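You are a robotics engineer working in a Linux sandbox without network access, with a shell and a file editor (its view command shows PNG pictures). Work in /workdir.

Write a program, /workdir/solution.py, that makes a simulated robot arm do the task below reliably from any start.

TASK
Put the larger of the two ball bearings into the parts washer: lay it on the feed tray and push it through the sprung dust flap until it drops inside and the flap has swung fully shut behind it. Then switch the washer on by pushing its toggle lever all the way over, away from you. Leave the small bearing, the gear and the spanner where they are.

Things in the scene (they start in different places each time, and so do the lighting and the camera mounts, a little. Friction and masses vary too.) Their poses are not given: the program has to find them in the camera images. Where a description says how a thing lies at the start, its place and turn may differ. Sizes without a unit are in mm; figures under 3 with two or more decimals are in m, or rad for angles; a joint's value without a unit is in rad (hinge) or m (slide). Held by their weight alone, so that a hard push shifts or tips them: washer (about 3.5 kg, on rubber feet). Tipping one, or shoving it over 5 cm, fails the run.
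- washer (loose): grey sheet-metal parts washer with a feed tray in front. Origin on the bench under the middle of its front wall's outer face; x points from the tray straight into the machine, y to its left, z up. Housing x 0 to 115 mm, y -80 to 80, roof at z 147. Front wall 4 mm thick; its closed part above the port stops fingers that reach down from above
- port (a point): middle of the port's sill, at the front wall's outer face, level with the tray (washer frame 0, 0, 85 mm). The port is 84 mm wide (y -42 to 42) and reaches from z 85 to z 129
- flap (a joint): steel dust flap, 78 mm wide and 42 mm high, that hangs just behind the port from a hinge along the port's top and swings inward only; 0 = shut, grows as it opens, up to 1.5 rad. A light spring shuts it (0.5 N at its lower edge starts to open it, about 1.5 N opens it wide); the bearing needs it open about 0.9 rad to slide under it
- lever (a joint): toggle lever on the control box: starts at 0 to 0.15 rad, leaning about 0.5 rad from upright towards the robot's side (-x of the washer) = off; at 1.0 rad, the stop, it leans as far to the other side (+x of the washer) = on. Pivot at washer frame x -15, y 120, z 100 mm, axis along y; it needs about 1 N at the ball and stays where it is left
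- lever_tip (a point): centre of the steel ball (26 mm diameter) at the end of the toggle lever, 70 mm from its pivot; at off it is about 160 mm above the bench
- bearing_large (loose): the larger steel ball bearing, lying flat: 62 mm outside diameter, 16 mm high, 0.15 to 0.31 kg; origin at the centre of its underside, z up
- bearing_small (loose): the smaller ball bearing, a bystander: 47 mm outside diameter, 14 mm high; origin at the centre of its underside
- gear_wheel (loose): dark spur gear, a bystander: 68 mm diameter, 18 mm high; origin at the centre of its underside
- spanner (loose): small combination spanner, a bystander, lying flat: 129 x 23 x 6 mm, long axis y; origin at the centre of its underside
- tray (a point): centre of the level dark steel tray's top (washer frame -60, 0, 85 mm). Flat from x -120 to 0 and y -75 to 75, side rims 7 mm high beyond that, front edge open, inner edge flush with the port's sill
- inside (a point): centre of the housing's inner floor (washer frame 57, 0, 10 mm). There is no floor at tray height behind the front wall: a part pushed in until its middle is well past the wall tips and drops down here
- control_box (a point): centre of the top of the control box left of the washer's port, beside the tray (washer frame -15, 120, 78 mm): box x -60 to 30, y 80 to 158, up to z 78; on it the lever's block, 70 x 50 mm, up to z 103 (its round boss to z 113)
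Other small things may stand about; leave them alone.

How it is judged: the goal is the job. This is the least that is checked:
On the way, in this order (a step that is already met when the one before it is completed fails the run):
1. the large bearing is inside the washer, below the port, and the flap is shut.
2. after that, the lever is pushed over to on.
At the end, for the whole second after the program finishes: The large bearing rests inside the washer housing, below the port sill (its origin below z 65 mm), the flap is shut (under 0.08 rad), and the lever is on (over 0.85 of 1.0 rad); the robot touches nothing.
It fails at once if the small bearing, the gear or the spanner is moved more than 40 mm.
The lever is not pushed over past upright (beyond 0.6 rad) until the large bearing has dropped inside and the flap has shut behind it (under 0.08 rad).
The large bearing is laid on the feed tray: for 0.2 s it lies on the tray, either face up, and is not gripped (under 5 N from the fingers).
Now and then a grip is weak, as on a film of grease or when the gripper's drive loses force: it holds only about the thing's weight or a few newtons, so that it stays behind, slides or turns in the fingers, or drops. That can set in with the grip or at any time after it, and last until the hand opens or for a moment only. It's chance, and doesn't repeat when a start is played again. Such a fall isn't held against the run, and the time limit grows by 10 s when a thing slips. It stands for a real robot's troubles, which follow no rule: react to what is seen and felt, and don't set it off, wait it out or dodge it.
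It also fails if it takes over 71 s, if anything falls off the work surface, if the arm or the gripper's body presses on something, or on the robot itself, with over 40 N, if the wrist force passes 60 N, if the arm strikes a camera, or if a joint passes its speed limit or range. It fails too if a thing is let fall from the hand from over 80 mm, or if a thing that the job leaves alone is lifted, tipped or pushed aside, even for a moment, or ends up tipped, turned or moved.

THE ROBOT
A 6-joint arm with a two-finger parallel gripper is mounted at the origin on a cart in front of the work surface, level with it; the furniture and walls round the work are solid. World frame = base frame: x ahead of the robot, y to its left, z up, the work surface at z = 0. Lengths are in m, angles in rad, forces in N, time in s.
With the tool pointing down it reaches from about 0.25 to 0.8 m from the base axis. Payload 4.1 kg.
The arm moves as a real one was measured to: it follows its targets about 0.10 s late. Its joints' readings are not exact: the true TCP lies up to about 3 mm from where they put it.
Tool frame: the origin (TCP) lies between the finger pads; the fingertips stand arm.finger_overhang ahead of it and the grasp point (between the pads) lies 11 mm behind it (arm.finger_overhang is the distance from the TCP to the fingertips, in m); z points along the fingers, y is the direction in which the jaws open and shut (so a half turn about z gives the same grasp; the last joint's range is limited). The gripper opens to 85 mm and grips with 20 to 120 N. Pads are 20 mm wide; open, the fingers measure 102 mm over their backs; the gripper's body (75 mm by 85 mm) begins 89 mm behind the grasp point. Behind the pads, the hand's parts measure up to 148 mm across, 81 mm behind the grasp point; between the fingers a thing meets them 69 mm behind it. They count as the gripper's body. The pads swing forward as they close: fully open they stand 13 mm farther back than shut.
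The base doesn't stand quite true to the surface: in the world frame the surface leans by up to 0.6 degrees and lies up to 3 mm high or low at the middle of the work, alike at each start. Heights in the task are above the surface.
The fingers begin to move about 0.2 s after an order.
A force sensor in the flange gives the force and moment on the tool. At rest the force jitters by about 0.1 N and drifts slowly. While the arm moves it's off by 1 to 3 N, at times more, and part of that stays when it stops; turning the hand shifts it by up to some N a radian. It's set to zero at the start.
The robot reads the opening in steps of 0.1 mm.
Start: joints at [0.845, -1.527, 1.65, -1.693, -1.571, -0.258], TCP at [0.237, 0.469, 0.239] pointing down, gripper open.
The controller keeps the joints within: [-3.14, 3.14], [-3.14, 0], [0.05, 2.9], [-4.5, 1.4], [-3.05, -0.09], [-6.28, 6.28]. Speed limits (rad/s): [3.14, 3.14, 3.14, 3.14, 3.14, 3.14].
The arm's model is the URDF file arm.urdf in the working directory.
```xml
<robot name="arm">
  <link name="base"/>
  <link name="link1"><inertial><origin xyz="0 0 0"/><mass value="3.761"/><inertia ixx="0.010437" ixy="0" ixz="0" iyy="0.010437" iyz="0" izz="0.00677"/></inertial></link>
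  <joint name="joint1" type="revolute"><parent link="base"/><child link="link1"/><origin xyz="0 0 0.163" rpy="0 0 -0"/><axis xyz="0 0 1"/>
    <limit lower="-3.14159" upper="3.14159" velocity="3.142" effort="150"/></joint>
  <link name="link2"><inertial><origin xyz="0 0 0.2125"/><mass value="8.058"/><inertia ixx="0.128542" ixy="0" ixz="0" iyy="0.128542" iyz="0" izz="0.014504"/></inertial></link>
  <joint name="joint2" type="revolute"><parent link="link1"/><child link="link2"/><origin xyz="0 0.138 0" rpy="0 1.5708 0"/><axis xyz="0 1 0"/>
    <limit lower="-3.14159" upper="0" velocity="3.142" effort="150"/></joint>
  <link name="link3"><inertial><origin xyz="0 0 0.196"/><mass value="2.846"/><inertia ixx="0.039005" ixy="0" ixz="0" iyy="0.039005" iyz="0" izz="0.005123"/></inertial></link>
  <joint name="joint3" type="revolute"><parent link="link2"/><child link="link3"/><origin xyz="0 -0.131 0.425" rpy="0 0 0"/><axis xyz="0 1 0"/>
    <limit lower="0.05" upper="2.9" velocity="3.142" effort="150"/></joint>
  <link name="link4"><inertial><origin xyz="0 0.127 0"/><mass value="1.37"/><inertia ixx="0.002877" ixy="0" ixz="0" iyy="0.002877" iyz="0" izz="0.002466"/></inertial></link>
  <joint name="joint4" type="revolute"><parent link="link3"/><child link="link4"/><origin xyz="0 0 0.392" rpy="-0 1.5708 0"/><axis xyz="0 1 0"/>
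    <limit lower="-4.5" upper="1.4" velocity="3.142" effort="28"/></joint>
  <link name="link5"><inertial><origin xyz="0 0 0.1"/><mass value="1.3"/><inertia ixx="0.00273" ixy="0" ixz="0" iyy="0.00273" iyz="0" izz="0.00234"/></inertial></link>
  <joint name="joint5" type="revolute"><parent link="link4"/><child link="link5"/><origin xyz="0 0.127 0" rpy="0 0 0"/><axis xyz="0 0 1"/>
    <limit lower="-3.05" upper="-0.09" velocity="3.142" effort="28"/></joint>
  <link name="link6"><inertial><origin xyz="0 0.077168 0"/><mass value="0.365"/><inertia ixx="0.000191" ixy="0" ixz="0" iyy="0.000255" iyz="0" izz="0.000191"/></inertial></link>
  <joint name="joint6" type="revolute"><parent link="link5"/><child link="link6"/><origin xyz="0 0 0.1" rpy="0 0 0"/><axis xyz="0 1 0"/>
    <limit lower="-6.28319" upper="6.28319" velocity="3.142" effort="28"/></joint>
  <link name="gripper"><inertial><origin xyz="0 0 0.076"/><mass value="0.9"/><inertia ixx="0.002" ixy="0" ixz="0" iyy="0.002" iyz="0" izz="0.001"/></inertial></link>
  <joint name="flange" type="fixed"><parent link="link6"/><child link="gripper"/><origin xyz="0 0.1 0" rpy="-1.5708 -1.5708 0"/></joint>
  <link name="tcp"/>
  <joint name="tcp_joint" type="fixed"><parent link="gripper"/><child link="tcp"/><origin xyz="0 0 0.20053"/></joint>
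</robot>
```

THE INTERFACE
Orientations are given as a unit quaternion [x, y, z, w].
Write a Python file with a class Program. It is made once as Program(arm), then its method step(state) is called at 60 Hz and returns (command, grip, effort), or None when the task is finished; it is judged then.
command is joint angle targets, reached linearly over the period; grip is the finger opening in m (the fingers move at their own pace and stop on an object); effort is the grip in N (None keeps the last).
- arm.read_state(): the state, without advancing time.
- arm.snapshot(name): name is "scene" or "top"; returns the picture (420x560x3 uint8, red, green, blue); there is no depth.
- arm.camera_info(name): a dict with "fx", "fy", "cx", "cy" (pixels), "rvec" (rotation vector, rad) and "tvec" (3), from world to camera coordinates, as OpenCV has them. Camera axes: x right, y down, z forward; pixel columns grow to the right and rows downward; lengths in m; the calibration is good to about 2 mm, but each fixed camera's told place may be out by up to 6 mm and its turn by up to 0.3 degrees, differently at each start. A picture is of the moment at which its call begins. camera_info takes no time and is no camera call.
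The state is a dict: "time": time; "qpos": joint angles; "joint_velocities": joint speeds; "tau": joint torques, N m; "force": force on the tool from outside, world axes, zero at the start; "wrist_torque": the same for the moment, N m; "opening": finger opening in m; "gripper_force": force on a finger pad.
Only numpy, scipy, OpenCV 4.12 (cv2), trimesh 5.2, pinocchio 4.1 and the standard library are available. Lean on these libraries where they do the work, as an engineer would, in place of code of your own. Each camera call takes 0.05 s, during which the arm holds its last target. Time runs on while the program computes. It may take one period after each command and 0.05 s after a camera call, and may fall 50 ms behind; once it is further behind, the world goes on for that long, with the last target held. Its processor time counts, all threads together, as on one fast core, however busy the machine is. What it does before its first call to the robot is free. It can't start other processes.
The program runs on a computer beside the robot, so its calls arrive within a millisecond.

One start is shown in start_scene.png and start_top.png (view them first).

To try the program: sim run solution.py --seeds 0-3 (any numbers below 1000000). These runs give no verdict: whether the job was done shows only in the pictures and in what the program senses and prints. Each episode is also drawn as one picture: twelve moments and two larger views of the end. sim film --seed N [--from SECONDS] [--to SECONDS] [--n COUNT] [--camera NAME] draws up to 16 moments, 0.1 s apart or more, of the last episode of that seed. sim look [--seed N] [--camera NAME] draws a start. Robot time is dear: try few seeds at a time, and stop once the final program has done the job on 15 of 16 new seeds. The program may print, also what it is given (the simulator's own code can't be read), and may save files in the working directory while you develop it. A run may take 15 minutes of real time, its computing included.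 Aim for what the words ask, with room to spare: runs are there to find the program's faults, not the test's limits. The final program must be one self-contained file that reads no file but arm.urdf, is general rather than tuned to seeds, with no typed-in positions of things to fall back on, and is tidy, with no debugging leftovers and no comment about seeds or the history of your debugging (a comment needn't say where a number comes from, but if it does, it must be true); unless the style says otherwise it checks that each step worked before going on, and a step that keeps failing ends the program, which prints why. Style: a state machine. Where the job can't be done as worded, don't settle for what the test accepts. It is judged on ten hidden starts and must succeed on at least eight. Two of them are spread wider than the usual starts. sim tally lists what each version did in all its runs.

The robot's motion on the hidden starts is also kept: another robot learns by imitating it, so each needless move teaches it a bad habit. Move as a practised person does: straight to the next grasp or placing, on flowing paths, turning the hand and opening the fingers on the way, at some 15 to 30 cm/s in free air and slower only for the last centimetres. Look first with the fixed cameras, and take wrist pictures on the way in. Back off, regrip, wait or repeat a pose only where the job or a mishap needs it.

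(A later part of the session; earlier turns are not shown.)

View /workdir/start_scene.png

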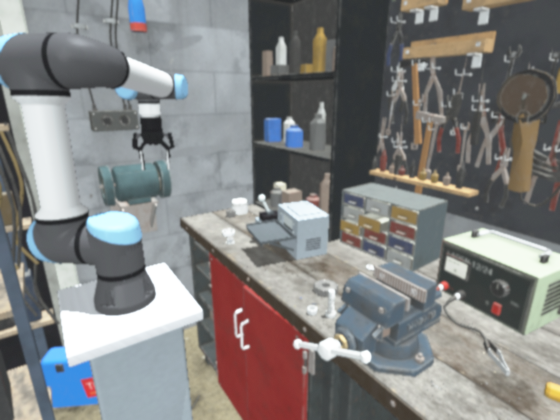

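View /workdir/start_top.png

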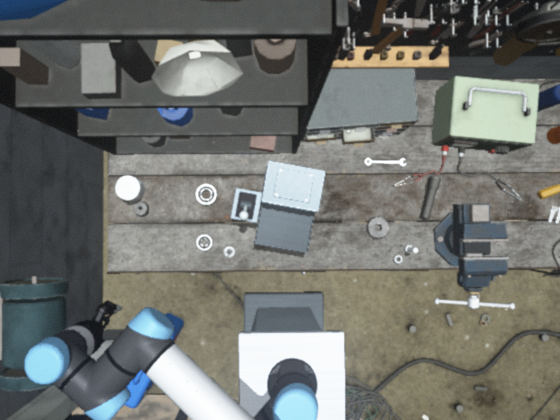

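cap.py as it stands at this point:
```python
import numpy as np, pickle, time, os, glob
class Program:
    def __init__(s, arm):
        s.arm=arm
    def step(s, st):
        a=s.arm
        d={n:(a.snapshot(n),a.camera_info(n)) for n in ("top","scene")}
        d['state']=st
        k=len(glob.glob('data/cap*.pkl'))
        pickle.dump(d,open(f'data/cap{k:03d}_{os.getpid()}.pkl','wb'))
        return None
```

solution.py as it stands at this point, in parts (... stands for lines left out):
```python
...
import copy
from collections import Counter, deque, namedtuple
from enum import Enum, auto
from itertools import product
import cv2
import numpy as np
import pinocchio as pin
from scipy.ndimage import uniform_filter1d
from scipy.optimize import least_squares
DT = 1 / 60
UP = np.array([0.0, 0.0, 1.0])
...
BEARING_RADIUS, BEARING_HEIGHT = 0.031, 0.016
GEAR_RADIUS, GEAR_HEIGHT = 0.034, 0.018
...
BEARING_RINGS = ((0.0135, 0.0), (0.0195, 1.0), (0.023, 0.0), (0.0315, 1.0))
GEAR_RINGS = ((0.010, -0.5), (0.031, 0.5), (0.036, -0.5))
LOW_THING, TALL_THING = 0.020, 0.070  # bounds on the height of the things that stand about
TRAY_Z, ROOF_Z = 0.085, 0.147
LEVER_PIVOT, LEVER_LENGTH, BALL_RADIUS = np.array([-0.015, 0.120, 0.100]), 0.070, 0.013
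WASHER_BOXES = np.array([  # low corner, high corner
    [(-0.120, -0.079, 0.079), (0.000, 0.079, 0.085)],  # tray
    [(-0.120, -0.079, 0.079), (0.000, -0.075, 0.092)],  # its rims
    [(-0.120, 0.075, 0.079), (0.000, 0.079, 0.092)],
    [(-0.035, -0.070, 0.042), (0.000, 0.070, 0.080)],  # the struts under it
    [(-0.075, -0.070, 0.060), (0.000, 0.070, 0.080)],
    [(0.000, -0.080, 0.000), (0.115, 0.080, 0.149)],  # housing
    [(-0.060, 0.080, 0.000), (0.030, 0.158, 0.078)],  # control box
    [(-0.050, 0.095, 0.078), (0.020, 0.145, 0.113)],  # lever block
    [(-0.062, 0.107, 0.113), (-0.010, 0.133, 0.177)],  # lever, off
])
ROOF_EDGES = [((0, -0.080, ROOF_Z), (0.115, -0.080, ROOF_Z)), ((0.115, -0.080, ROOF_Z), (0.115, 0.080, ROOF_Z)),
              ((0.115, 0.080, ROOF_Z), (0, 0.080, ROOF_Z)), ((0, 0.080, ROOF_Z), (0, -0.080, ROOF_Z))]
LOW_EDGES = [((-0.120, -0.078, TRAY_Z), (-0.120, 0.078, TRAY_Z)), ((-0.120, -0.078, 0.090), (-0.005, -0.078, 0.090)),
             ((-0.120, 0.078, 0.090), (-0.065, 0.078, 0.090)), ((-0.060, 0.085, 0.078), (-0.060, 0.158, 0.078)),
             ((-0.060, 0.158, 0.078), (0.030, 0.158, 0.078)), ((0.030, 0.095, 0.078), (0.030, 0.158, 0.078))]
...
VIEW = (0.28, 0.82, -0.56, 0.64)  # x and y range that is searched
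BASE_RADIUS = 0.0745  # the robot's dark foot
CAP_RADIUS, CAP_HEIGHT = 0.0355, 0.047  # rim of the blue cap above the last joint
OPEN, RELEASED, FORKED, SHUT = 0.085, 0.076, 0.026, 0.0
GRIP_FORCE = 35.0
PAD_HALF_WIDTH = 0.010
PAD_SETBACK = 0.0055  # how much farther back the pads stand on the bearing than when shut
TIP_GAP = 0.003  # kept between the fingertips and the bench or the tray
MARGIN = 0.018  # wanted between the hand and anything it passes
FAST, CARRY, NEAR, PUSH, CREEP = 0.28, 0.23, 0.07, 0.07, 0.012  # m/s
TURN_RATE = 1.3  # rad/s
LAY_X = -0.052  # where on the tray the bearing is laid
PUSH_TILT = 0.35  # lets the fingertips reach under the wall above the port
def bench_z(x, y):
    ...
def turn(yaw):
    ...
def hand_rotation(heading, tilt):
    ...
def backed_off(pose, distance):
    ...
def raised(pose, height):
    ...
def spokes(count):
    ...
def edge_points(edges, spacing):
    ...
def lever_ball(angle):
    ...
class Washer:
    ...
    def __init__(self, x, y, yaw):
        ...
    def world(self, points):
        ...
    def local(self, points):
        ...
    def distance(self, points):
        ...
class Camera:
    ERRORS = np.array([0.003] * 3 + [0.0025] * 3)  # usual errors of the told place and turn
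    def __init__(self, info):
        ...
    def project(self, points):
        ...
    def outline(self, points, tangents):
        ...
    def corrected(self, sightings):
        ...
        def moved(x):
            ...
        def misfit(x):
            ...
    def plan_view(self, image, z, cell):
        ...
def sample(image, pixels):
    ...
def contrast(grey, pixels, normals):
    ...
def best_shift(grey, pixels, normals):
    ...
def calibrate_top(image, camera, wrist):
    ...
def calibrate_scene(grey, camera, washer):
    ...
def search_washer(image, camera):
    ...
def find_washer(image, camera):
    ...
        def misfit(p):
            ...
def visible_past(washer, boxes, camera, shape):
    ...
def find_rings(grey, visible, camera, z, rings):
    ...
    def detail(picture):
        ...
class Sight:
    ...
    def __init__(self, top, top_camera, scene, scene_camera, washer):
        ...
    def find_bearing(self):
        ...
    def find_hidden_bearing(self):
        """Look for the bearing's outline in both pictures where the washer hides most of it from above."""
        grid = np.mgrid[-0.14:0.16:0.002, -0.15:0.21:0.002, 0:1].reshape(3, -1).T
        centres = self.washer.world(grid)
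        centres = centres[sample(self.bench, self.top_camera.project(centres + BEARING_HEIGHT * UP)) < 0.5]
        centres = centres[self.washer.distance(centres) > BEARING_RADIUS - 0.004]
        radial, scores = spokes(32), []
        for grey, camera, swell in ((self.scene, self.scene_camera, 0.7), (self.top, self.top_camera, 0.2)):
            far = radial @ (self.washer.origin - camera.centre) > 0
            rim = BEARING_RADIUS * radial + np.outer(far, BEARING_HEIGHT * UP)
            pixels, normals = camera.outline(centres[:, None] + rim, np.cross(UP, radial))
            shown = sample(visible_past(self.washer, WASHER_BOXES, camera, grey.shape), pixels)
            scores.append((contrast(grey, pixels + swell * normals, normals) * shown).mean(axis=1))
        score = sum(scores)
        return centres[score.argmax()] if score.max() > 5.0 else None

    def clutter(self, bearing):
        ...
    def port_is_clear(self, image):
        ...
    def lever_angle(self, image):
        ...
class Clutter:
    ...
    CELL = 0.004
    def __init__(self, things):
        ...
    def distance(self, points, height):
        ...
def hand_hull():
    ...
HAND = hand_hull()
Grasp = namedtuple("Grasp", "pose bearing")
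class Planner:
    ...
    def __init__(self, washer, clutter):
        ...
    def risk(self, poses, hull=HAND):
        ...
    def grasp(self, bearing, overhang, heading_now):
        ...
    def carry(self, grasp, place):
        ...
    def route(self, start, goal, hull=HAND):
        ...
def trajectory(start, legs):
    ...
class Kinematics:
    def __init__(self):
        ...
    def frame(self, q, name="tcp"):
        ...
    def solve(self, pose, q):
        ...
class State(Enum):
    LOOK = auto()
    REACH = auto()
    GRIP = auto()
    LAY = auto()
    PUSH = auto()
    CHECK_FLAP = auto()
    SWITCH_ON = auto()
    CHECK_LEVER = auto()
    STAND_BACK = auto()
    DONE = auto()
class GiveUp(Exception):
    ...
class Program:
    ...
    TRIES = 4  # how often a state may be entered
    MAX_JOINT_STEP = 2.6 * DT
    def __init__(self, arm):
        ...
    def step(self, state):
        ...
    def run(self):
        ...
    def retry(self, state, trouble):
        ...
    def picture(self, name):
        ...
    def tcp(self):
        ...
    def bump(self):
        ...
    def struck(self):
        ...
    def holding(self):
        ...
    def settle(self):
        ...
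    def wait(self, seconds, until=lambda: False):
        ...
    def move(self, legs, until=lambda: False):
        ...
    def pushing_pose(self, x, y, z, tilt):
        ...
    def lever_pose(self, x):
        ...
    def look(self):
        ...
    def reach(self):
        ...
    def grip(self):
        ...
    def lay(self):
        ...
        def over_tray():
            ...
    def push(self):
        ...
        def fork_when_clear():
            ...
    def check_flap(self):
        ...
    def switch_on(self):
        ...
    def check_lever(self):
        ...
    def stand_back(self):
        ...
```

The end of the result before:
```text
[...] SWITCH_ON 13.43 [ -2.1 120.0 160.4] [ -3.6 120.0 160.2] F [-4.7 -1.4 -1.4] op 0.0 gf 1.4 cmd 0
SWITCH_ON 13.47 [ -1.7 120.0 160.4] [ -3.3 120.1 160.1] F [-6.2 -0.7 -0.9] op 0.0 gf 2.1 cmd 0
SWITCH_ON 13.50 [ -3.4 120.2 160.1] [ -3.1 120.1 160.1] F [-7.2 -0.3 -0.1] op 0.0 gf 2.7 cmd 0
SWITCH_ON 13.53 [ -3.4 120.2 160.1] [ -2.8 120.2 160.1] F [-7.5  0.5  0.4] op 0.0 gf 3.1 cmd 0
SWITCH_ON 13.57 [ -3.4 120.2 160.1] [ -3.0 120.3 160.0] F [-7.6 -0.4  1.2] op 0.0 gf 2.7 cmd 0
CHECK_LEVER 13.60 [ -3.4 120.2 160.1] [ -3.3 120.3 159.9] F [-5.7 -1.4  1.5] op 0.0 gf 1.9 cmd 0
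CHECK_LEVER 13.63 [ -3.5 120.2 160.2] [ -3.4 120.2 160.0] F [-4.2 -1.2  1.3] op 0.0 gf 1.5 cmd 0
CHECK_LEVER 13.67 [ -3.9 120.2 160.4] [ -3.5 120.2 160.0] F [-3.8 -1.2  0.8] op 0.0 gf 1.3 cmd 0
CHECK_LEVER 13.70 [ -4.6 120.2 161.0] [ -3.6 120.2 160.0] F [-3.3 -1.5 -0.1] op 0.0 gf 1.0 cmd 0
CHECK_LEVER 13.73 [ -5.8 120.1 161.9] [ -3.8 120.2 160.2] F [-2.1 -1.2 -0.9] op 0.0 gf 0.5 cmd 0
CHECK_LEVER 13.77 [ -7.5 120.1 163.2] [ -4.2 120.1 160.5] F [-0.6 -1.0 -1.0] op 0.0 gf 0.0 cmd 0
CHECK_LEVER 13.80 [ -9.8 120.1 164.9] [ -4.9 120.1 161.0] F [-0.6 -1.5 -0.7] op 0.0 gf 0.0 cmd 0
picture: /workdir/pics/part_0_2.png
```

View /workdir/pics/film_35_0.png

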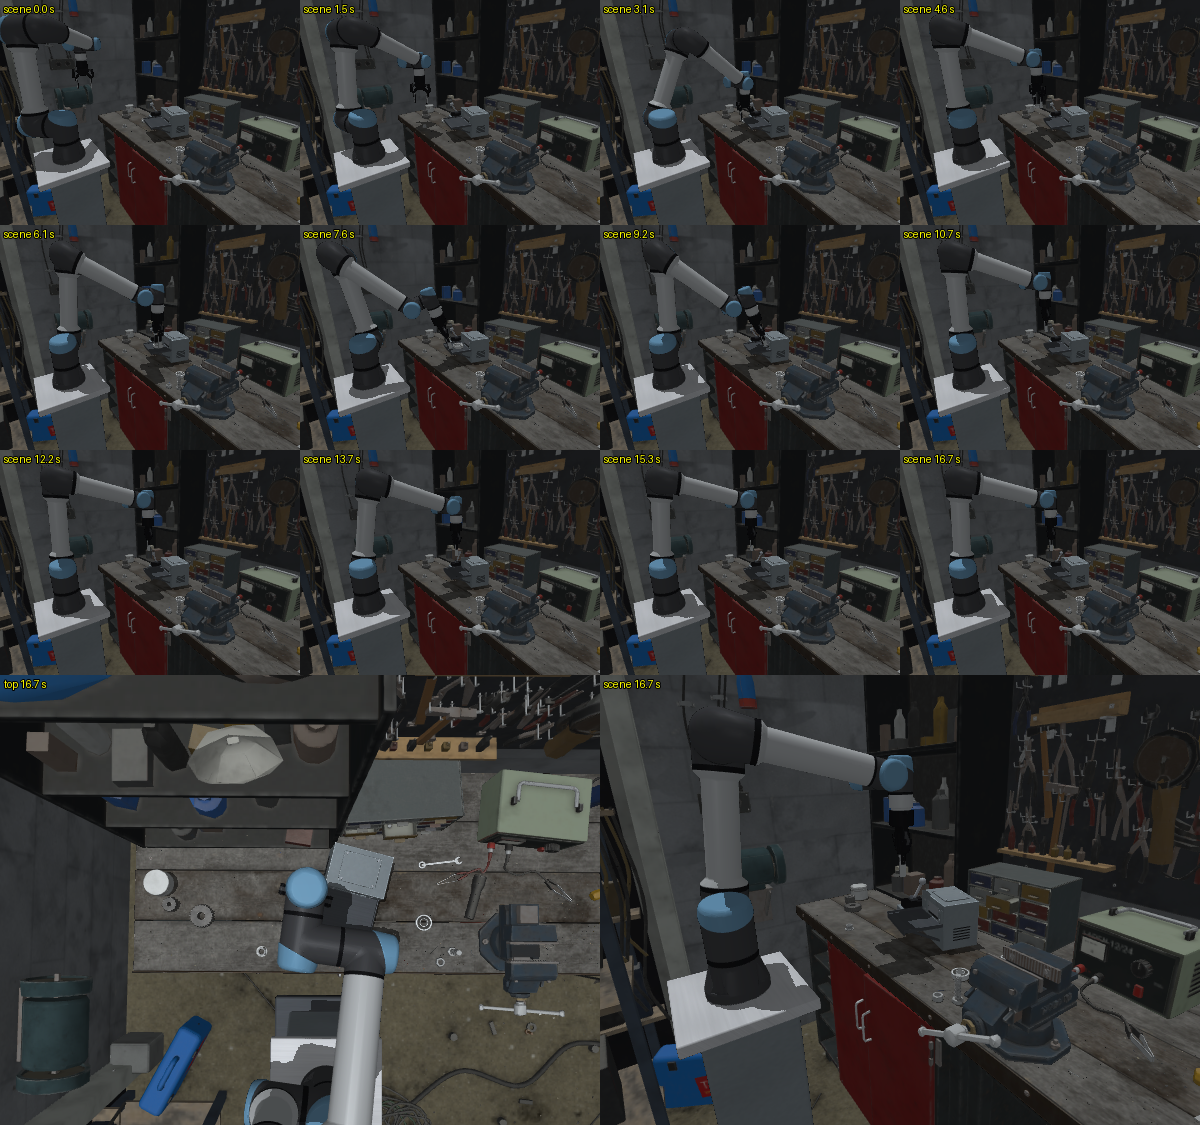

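```bash
cd /workdir; ls looks | wc -l; cat > t6.py <<'E'
from solution import *
import pickle,glob,time
np.set_printoptions(suppress=True,precision=3,linewidth=200)
d=pickle.load(open(sorted(glob.glob('data/cap*'))[0],'rb'));c=Camera(d['top'][1]);T=[]
for f in sorted(glob.glob('looks/*.png')):
    top=cv2.imread(f)[:,:,::-1].astype(np.float32);w=find_washer(top,c)
    if w is None: print(f,'NO WASHER');continue
    g=top.mean(2);m=visible_past(w,WASHER_BOXES,c,g.shape);r=find_rings(g,m,c,.015,BEARING_RINGS);b=np.r_[r[1:],0]
    dist=w.distance(np.array([b+[0,0,.08]]))[0]
    T.append((f,r[0],dist,*w.origin[:2],w.yaw,*b[:2],*w.local(b)[:2]))
    if r[0]<.72 or dist<.05: print(f,np.array(T[-1][1:]))
A=np.array([t[1:] for t in T]);print(len(A),A.min(0),A.max(0));pickle.dump(T,open('data/looks.pkl','wb'))
E
python t6.py; python - <<'E'
import pickle,cv2,numpy as np
from solution import *
T=[]
for f in('data/run_16037_2926.pkl','data/run_16037_2927.pkl'):
    L,P,w=pickle.load(open(f,'rb'));W=Washer(*w);S=[p for p in P if p[2]=='scene'];r=[]
    for p in(S[0],S[1],S[-1]):
        o=Camera(p[4]).project(W.world([-.02,0,.1])).astype(int)-[50,45];r.append(cv2.resize(p[3][o[1]:o[1]+80,o[0]:o[0]+100,::-1],None,fx=6,fy=6,interpolation=cv2.INTER_CUBIC))
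    T.append(np.hstack(r))
cv2.imwrite('pics/z0.png',np.vstack(T))
E
```

View /workdir/pics/z0.png

```text
95
looks/109.png NO WASHER
looks/111.png [ 0.545  0.353  0.503 -0.198  0.073  0.574  0.31   0.108  0.502]
looks/187.png [ 0.479  0.019  0.489 -0.139 -0.171  0.415 -0.226 -0.058 -0.098]
94 [ 0.479  0.019  0.44  -0.198 -0.281  0.38  -0.314 -0.199 -0.317] [0.908 0.431 0.574 0.097 0.216 0.643 0.406 0.159 0.589]
```

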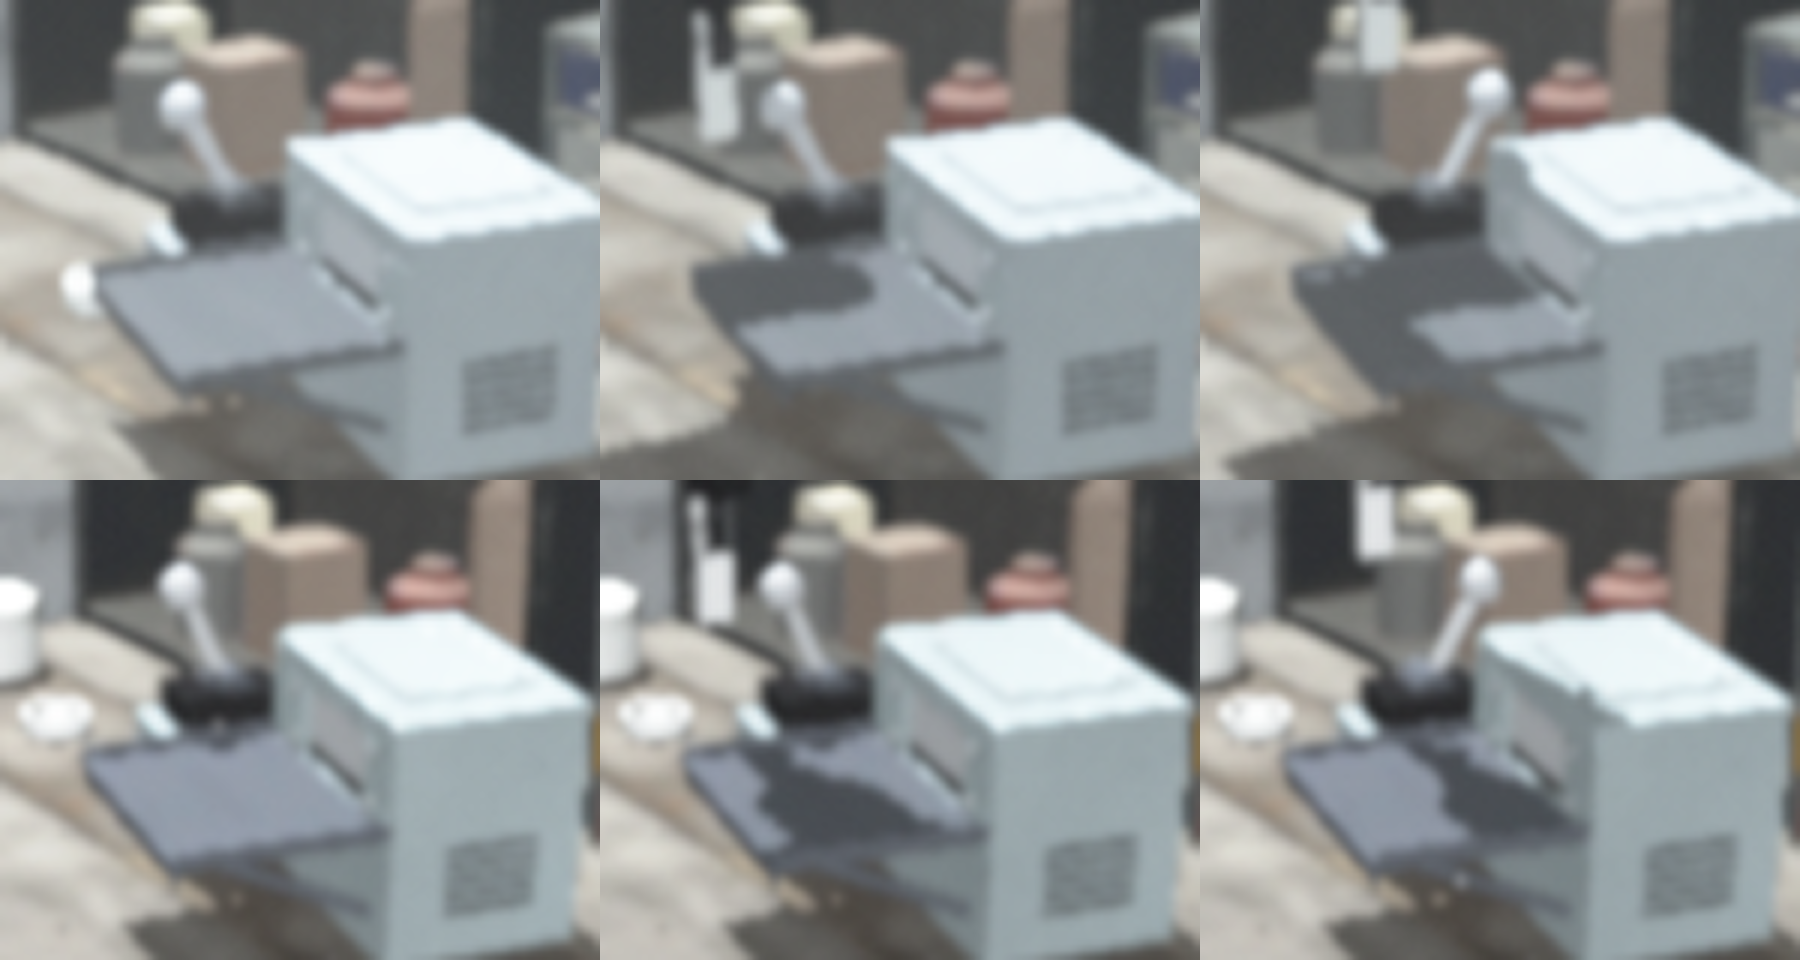

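```bash
cd /workdir; python - <<'E'
import cv2,numpy as np
cv2.imwrite('pics/z0.png',np.vstack([cv2.resize(cv2.imread(f'looks/{s}.png')[130:290,100:480],None,fx=3,fy=3,interpolation=cv2.INTER_CUBIC) for s in(109,111,187)]))
E
cp cap.py cap2.py; sed -i 's/data\/cap{k:03d}/data\/cap{k:03d}/' cap2.py; for s in 109 111 187; do sim run cap.py --seeds $s | head -1; done; ls data/cap* | tail -4
```

View /workdir/pics/z0.png

```text
seed 109: ran (1.4 s)
seed 111: ran (1.4 s)
seed 187: ran (1.4 s)
data/cap027_1470.pkl
data/cap028_3360.pkl
data/cap029_3390.pkl
data/cap030_3422.pkl
```

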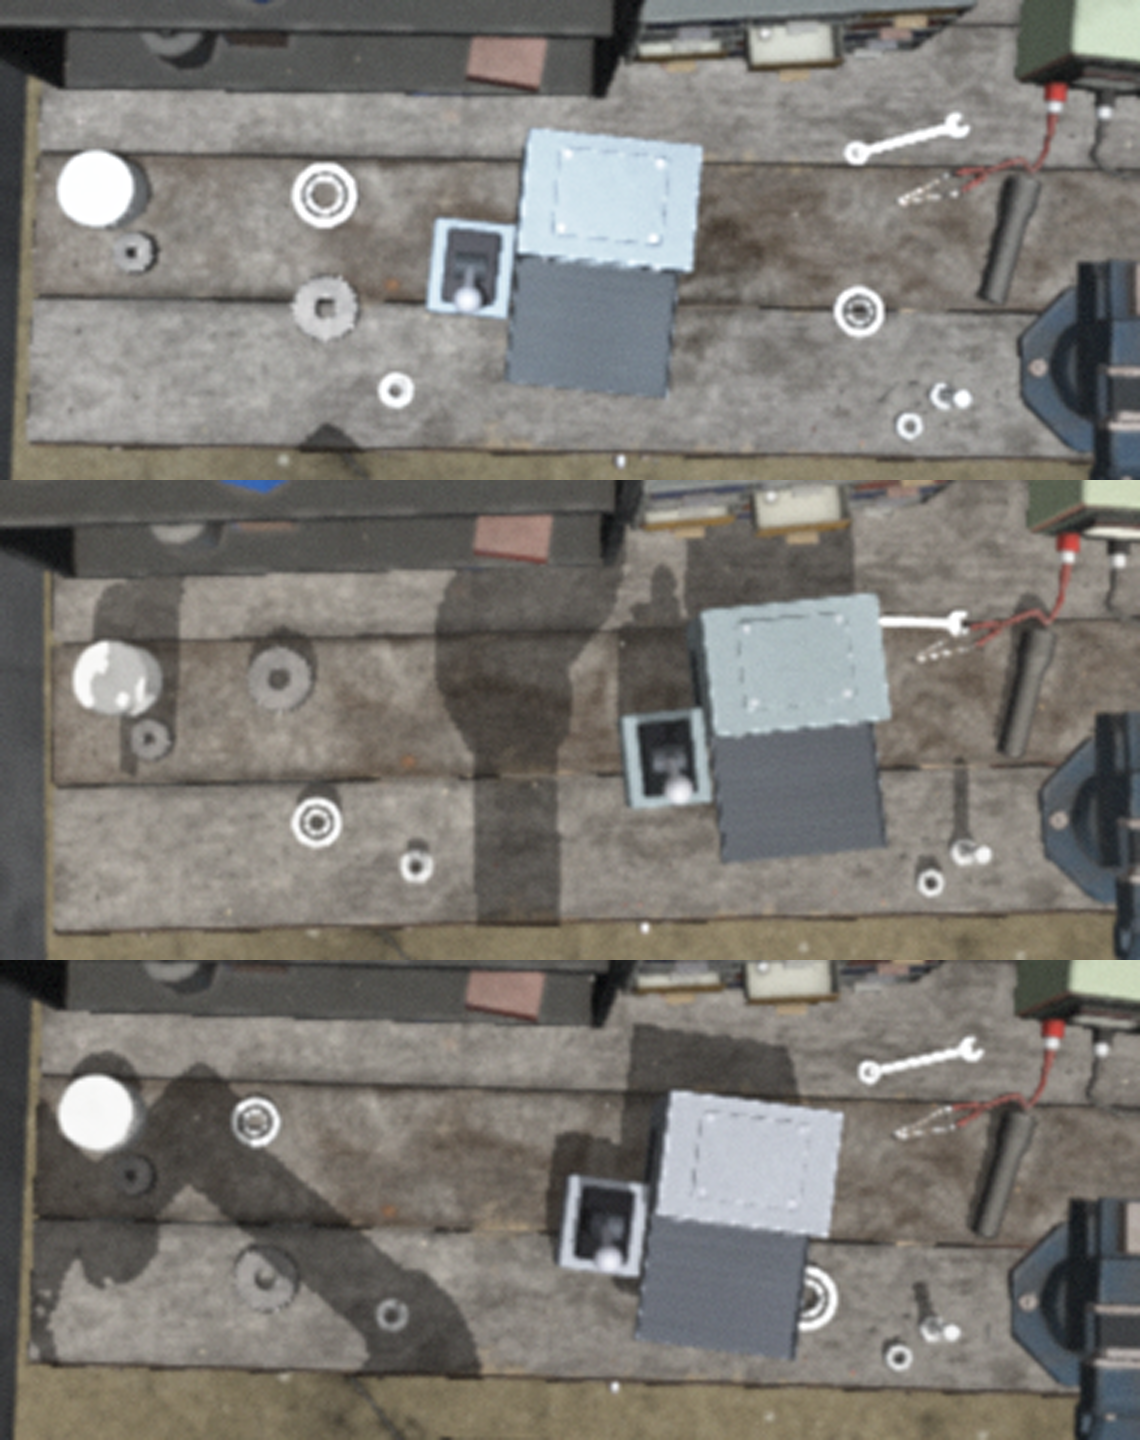

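```bash
cd /workdir; cat > t7.py <<'E'
from solution import *
import solution as S
import pickle,glob,time,inspect
np.set_printoptions(suppress=True,precision=3,linewidth=200)
K=Kinematics();T=[]
src=inspect.getsource(Sight.find_hidden_bearing).replace("return centres[score.argmax()] if score.max() > 5.0 else None","return centres[score.argmax()],score.max(),[x[score.argmax()] for x in scores]")
import textwrap;exec(textwrap.dedent(src))
for n,f in enumerate(sorted(glob.glob('data/cap*'))):
    d=pickle.load(open(f,'rb'));top=d['top'][0].astype(np.float32);sc=d['scene'][0].astype(np.float32)
    c=calibrate_top(top,Camera(d['top'][1]),K.frame(d['state']['qpos'],'link6').translation)
    w=find_washer(top,c)
    if w is None: print(n,'no washer',search_washer(top,c));continue
    s=Sight(top,c,sc,Camera(d['scene'][1]),w);t=time.process_time();b,score,parts=find_hidden_bearing(s);print(n,w.local(b),round(score,2),np.array(parts),round(time.process_time()-t,2),find_rings(s.top,s.bench,c,.015,BEARING_RINGS)[0])
    if n in(24,29,30):
        r=[]
        for im,cam in((d['scene'][0],s.scene_camera),(d['top'][0],c)):
            o=cam.project(b).astype(int)-[40,40];v=cv2.resize(im[o[1]:o[1]+60,o[0]:o[0]+80,::-1],None,fx=8,fy=8,interpolation=cv2.INTER_CUBIC)
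            for z in(0,.016):
                for pt in cam.project(b+.031*spokes(24)+z*UP):cv2.circle(v,tuple(np.rint((pt-o+.5)*8-.5).astype(int)),1,(0,0,255),-1)
            r.append(v)
        T.append(np.hstack(r))
cv2.imwrite('pics/z0.png',np.vstack(T))
d=pickle.load(open(sorted(glob.glob('data/cap*'))[0],'rb'));c=Camera(d['top'][1]);top=cv2.imread('looks/109.png')[:,:,::-1].astype(np.float32);print(search_washer(top,c))
E
python t7.py
```

View /workdir/pics/z0.png

```text
0 [-0.092  0.08   0.   ] 3.14 [2.545 0.598] 0.07 0.8185842
1 [ 0.124 -0.106  0.   ] 4.0 [2.497 1.507] 0.07 0.81832045
2 [-0.128 -0.088  0.   ] 2.81 [2.024 0.79 ] 0.07 0.8294327
3 [-0.126  0.074  0.   ] 3.37 [1.345 2.022] 0.07 0.82771516
4 [-0.058 -0.094  0.   ] 3.33 [1.915 1.419] 0.07 0.84509224
5 [-0.112  0.078  0.   ] 3.75 [2.002 1.747] 0.07 0.8992833
6 [ 0.142 -0.096  0.   ] 3.94 [2.449 1.494] 0.07 0.8483427
7 [-0.092 -0.088  0.   ] 2.82 [1.655 1.164] 0.07 0.84191847
8 [-0.128 -0.096  0.   ] 3.56 [2.539 1.018] 0.07 0.7917424
9 [-0.124  0.08   0.   ] 4.12 [2.452 1.669] 0.07 0.81309617
10 [-0.116  0.06   0.   ] 4.13 [2.25  1.875] 0.07 0.8163098
11 [-0.128 -0.092  0.   ] 4.94 [2.778 2.158] 0.08 0.7924625
12 [-0.114  0.08   0.   ] 3.62 [2.751 0.869] 0.07 0.80864954
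13 [ 0.134 -0.102  0.   ] 3.35 [1.042 2.309] 0.07 0.8340543
14 [ 0.138 -0.096  0.   ] 2.2 [1.754 0.45 ] 0.07 0.8359086
15 [ 0.144 -0.07   0.   ] 3.49 [2.492 0.996] 0.07 0.87653697
16 [ 0.128 -0.108  0.   ] 4.22 [2.482 1.733] 0.07 0.90965456
17 [ 0.142 -0.102  0.   ] 4.18 [3.104 1.081] 0.07 0.8413619
18 [-0.116  0.08   0.   ] 2.94 [1.47  1.475] 0.07 0.8170393
19 [-0.122  0.088  0.   ] 3.71 [1.882 1.833] 0.07 0.851263
20 [-0.128  0.07   0.   ] 2.54 [1.479 1.061] 0.07 0.7752402
21 [-0.13  0.03  0.  ] 4.15 [2.718 1.432] 0.07 0.86863923
22 [ 0.134 -0.102  0.   ] 4.44 [2.689 1.754] 0.07 0.8156256
23 [-0.104  0.01   0.   ] 3.2 [3.036 0.168] 0.07 0.85751945
24 [-0.06  -0.058  0.   ] 4.87 [4.874 0.   ] 0.07 0.46829835
25 [-0.128  0.07   0.   ] 3.13 [1.799 1.328] 0.08 0.8507087
26 [-0.12   0.076  0.   ] 2.82 [2.109 0.709] 0.07 0.87091106
27 [-0.084 -0.098  0.   ] 6.63 [3.954 2.677] 0.08 0.8132835
28 [-0.126 -0.088  0.   ] 2.13 [1.442 0.692] 0.07 0.8028464
29 [-0.068 -0.034  0.   ] 7.58 [7.581 0.   ] 0.08 0.52861667
30 [-0.058 -0.092  0.   ] 9.59 [5.925 3.666] 0.06 0.30865213
[ 0.495 -0.01  -0.15 ]
```

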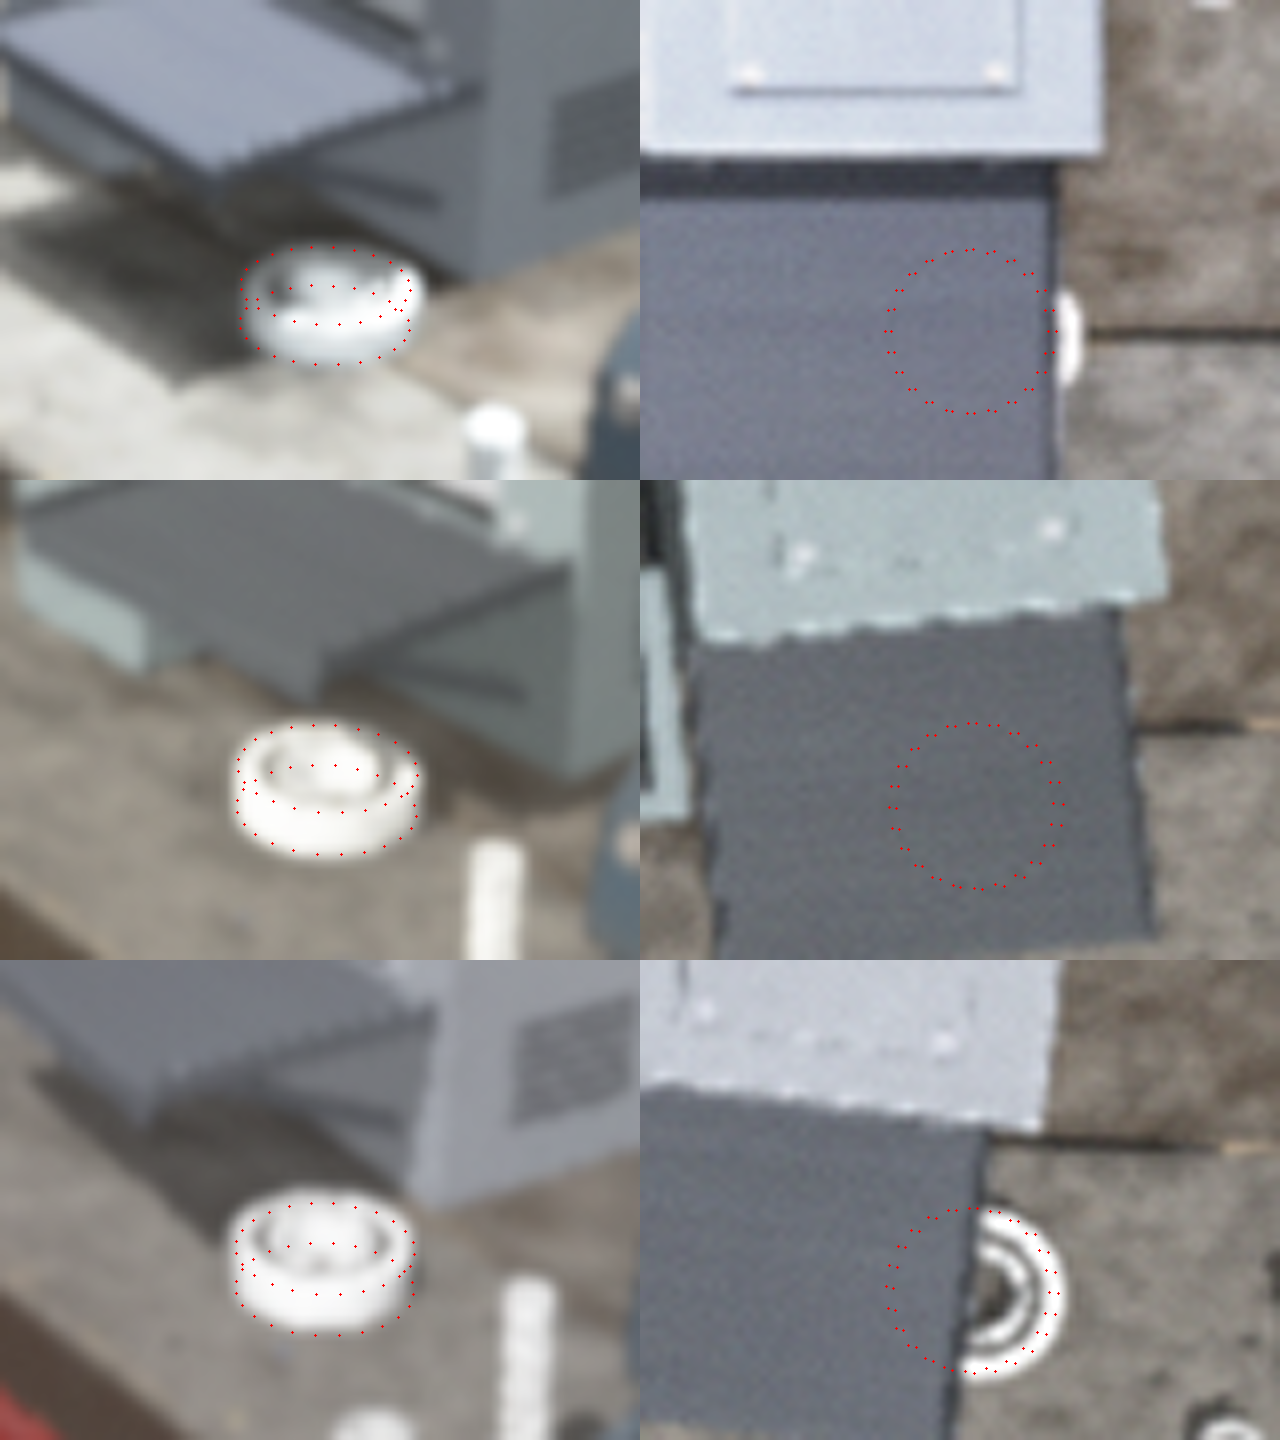

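```bash
cd /workdir; cat > t8.py <<'E'
from solution import *
import pickle,glob
np.set_printoptions(suppress=True,precision=2,linewidth=200)
K=Kinematics();q0=np.array([0.845,-1.527,1.65,-1.693,-1.571,-0.258]);p0=np.r_[.237,.469,.239,1.103,0]
for b,h,t in (((.437,-.24,.015),.07,1.15),((.437,-.24,.015),.35,1.15),((.437,-.24,.015),1.57,1.05),((.45,-.2,.1),.07,1.15),((.48,-.18,.015),1.57,.7),((.45,-.11,.1),0,.7),((.34,.1,.1),-.3,.35),((.34,0,.1),0,.35)):
    q=q0
    for p in list(np.linspace(p0,np.r_[b[:2],.2,h,0],50))+list(np.linspace(np.r_[b[:2],.2,h,0],np.r_[b,h,t],50)):q=K.solve(p,q)
    print(b,h,t,q,*[K.frame(q,n).translation for n in('link3','link4','link5','link6')])
# scene-only fit of bearings that the top camera also sees
D=[]
for n,f in enumerate(sorted(glob.glob('data/cap*'))):
    d=pickle.load(open(f,'rb'));top=d['top'][0].astype(np.float32);sc=d['scene'][0].astype(np.float32)
    c=calibrate_top(top,Camera(d['top'][1]),K.frame(d['state']['qpos'],'link6').translation);w=find_washer(top,c);s=Sight(top,c,sc,Camera(d['scene'][1]),w)
    r=find_rings(s.top,s.bench,c,.015,BEARING_RINGS)
    b=np.r_[r[1:],bench_z(*r[1:])]
    if n==24:b=w.world([-.061,-.070,0])
    elif n==30:b=w.world([-.058,-.096,0])
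    elif r[0]<.7:continue
    if w.local(b)[1]>0 and n%3:continue
    cam=s.scene_camera;rad=spokes(32);far=rad@(b-cam.centre)>0;rim=.031*rad+np.outer(far,.016*UP)
    C=b+np.mgrid[-.02:.0201:.001,-.02:.0201:.001,0:1].reshape(3,-1).T
    px,nn=cam.outline(C[:,None]+rim,np.cross(UP,rad));o=[]
    for sw in(0.3,.7,1.0):
        sc_=contrast(s.scene,px+sw*nn,nn).mean(1);e=C[sc_.argmax()]-b;v=(b-cam.centre)*[1,1,0];v/=np.linalg.norm(v);o+=[e@v*1e3,e@np.cross(UP,v)*1e3,sc_.max()]
    print(n,w.local(b),np.array(o))
E
python t8.py
```

```text
(0.437, -0.24, 0.015) 0.07 1.15 [-1.46 -0.98  2.71 -3.38 -0.42 -1.47] [ 0.03 -0.23  0.52] [ 0.03 -0.17  0.13] [ 0.15 -0.16  0.13] [ 0.16 -0.26  0.14]
(0.437, -0.24, 0.015) 0.35 1.15 [-1.44 -1.19  2.48 -2.41 -0.47 -2.07] [ 0.03 -0.15  0.56] [ 0.04 -0.26  0.18] [ 0.17 -0.24  0.18] [ 0.18 -0.33  0.14]
(0.437, -0.24, 0.015) 1.57 1.05 [-1.06 -0.85  1.49 -1.22 -1.13 -2.87] [ 0.14 -0.24  0.48] [ 0.3  -0.52  0.25] [ 0.41 -0.45  0.25] [ 0.44 -0.5   0.16]
(0.45, -0.2, 0.1) 0.07 1.15 [-1.39 -1.41  2.77 -3.18 -0.43 -1.3 ] [ 0.02 -0.07  0.58] [ 0.03 -0.15  0.2 ] [ 0.16 -0.12  0.2 ] [ 0.18 -0.22  0.22]
(0.48, -0.18, 0.015) 1.57 0.7 [-0.88 -1.08  1.74 -1.65 -1.15 -2.58] [ 0.13 -0.15  0.54] [ 0.33 -0.39  0.3 ] [ 0.43 -0.31  0.3 ] [ 0.48 -0.37  0.24]
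(0.45, -0.11, 0.1) 0 0.7 [-0.91 -1.83  2.66 -2.88 -1.04 -0.77] [-0.06  0.09  0.57] [ 0.1  -0.12  0.28] [ 0.2  -0.04  0.28] [ 0.26 -0.11  0.33]
(0.34, 0.1, 0.1) -0.3 0.35 [-0.01 -2.05  2.56 -2.41 -1.67  0.27] [-0.2   0.01  0.54] [0.15 0.   0.35] [0.15 0.13 0.35] [0.24 0.13 0.38]
(0.34, 0, 0.1) 0 0.35 [-0.6  -2.25  2.62 -2.23 -1.38 -0.57] [-0.22  0.16  0.49] [ 0.09 -0.05  0.35] [0.16 0.05 0.35] [ 0.24 -0.    0.38]
0 [ 0.01 -0.18 -0.  ] [11.29 -0.74  8.58 10.63  0.01  8.33 10.63  0.01  7.78]
3 [-0.05  0.25  0.  ] [20.89  2.35  2.8  18.34  0.77  2.58 17.49  0.25  2.38]
4 [-0.08 -0.13 -0.  ] [12.98  1.26  6.83 12.19  0.64  6.14 10.34  3.01  5.59]
6 [-0.07  0.22  0.  ] [23.8  -1.55  5.04 22.44 -1.16  4.94 21.29 -5.25  4.83]
7 [-0.04 -0.34 -0.  ] [10.59 -0.94  4.88 11.28 -1.66  4.77  9.14 -2.32  4.48]
8 [ 0.02 -0.17 -0.  ] [ 9.85  1.71  3.55  9.85  1.71  3.35 10.62 -0.39  3.11]
9 [-0.01  0.4   0.  ] [21.08  2.19  4.55 19.75  2.66  3.99 17.03  1.39  3.48]
12 [-0.1  0.3  0. ] [23.59 -3.55  4.65 11.83  5.39  3.95  7.7   2.4   3.75]
15 [-0.21  0.26  0.  ] [22.35 -0.69  4.22 22.77 -1.6   4.04 17.74  9.29  3.97]
18 [-0.1   0.22  0.  ] [21.4   2.46  4.22 22.35  0.7   3.96 22.35  0.7   3.48]
21 [-0.14 -0.19 -0.  ] [10.43 -2.04  5.09  6.4  -0.1   4.79  4.39  0.87  4.64]
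24 [-0.06 -0.07  0.  ] [11.77  4.63  6.42 11.77  4.63  5.76 12.54  5.28  4.97]
27 [-0.06  0.46  0.  ] [23.67 -2.93  5.41 24.55 -4.73  5.   25.42 -6.53  4.57]
30 [-0.06 -0.1   0.  ] [11.    3.99  8.05  9.59  4.12  7.76  9.59  4.12  7.21]
```

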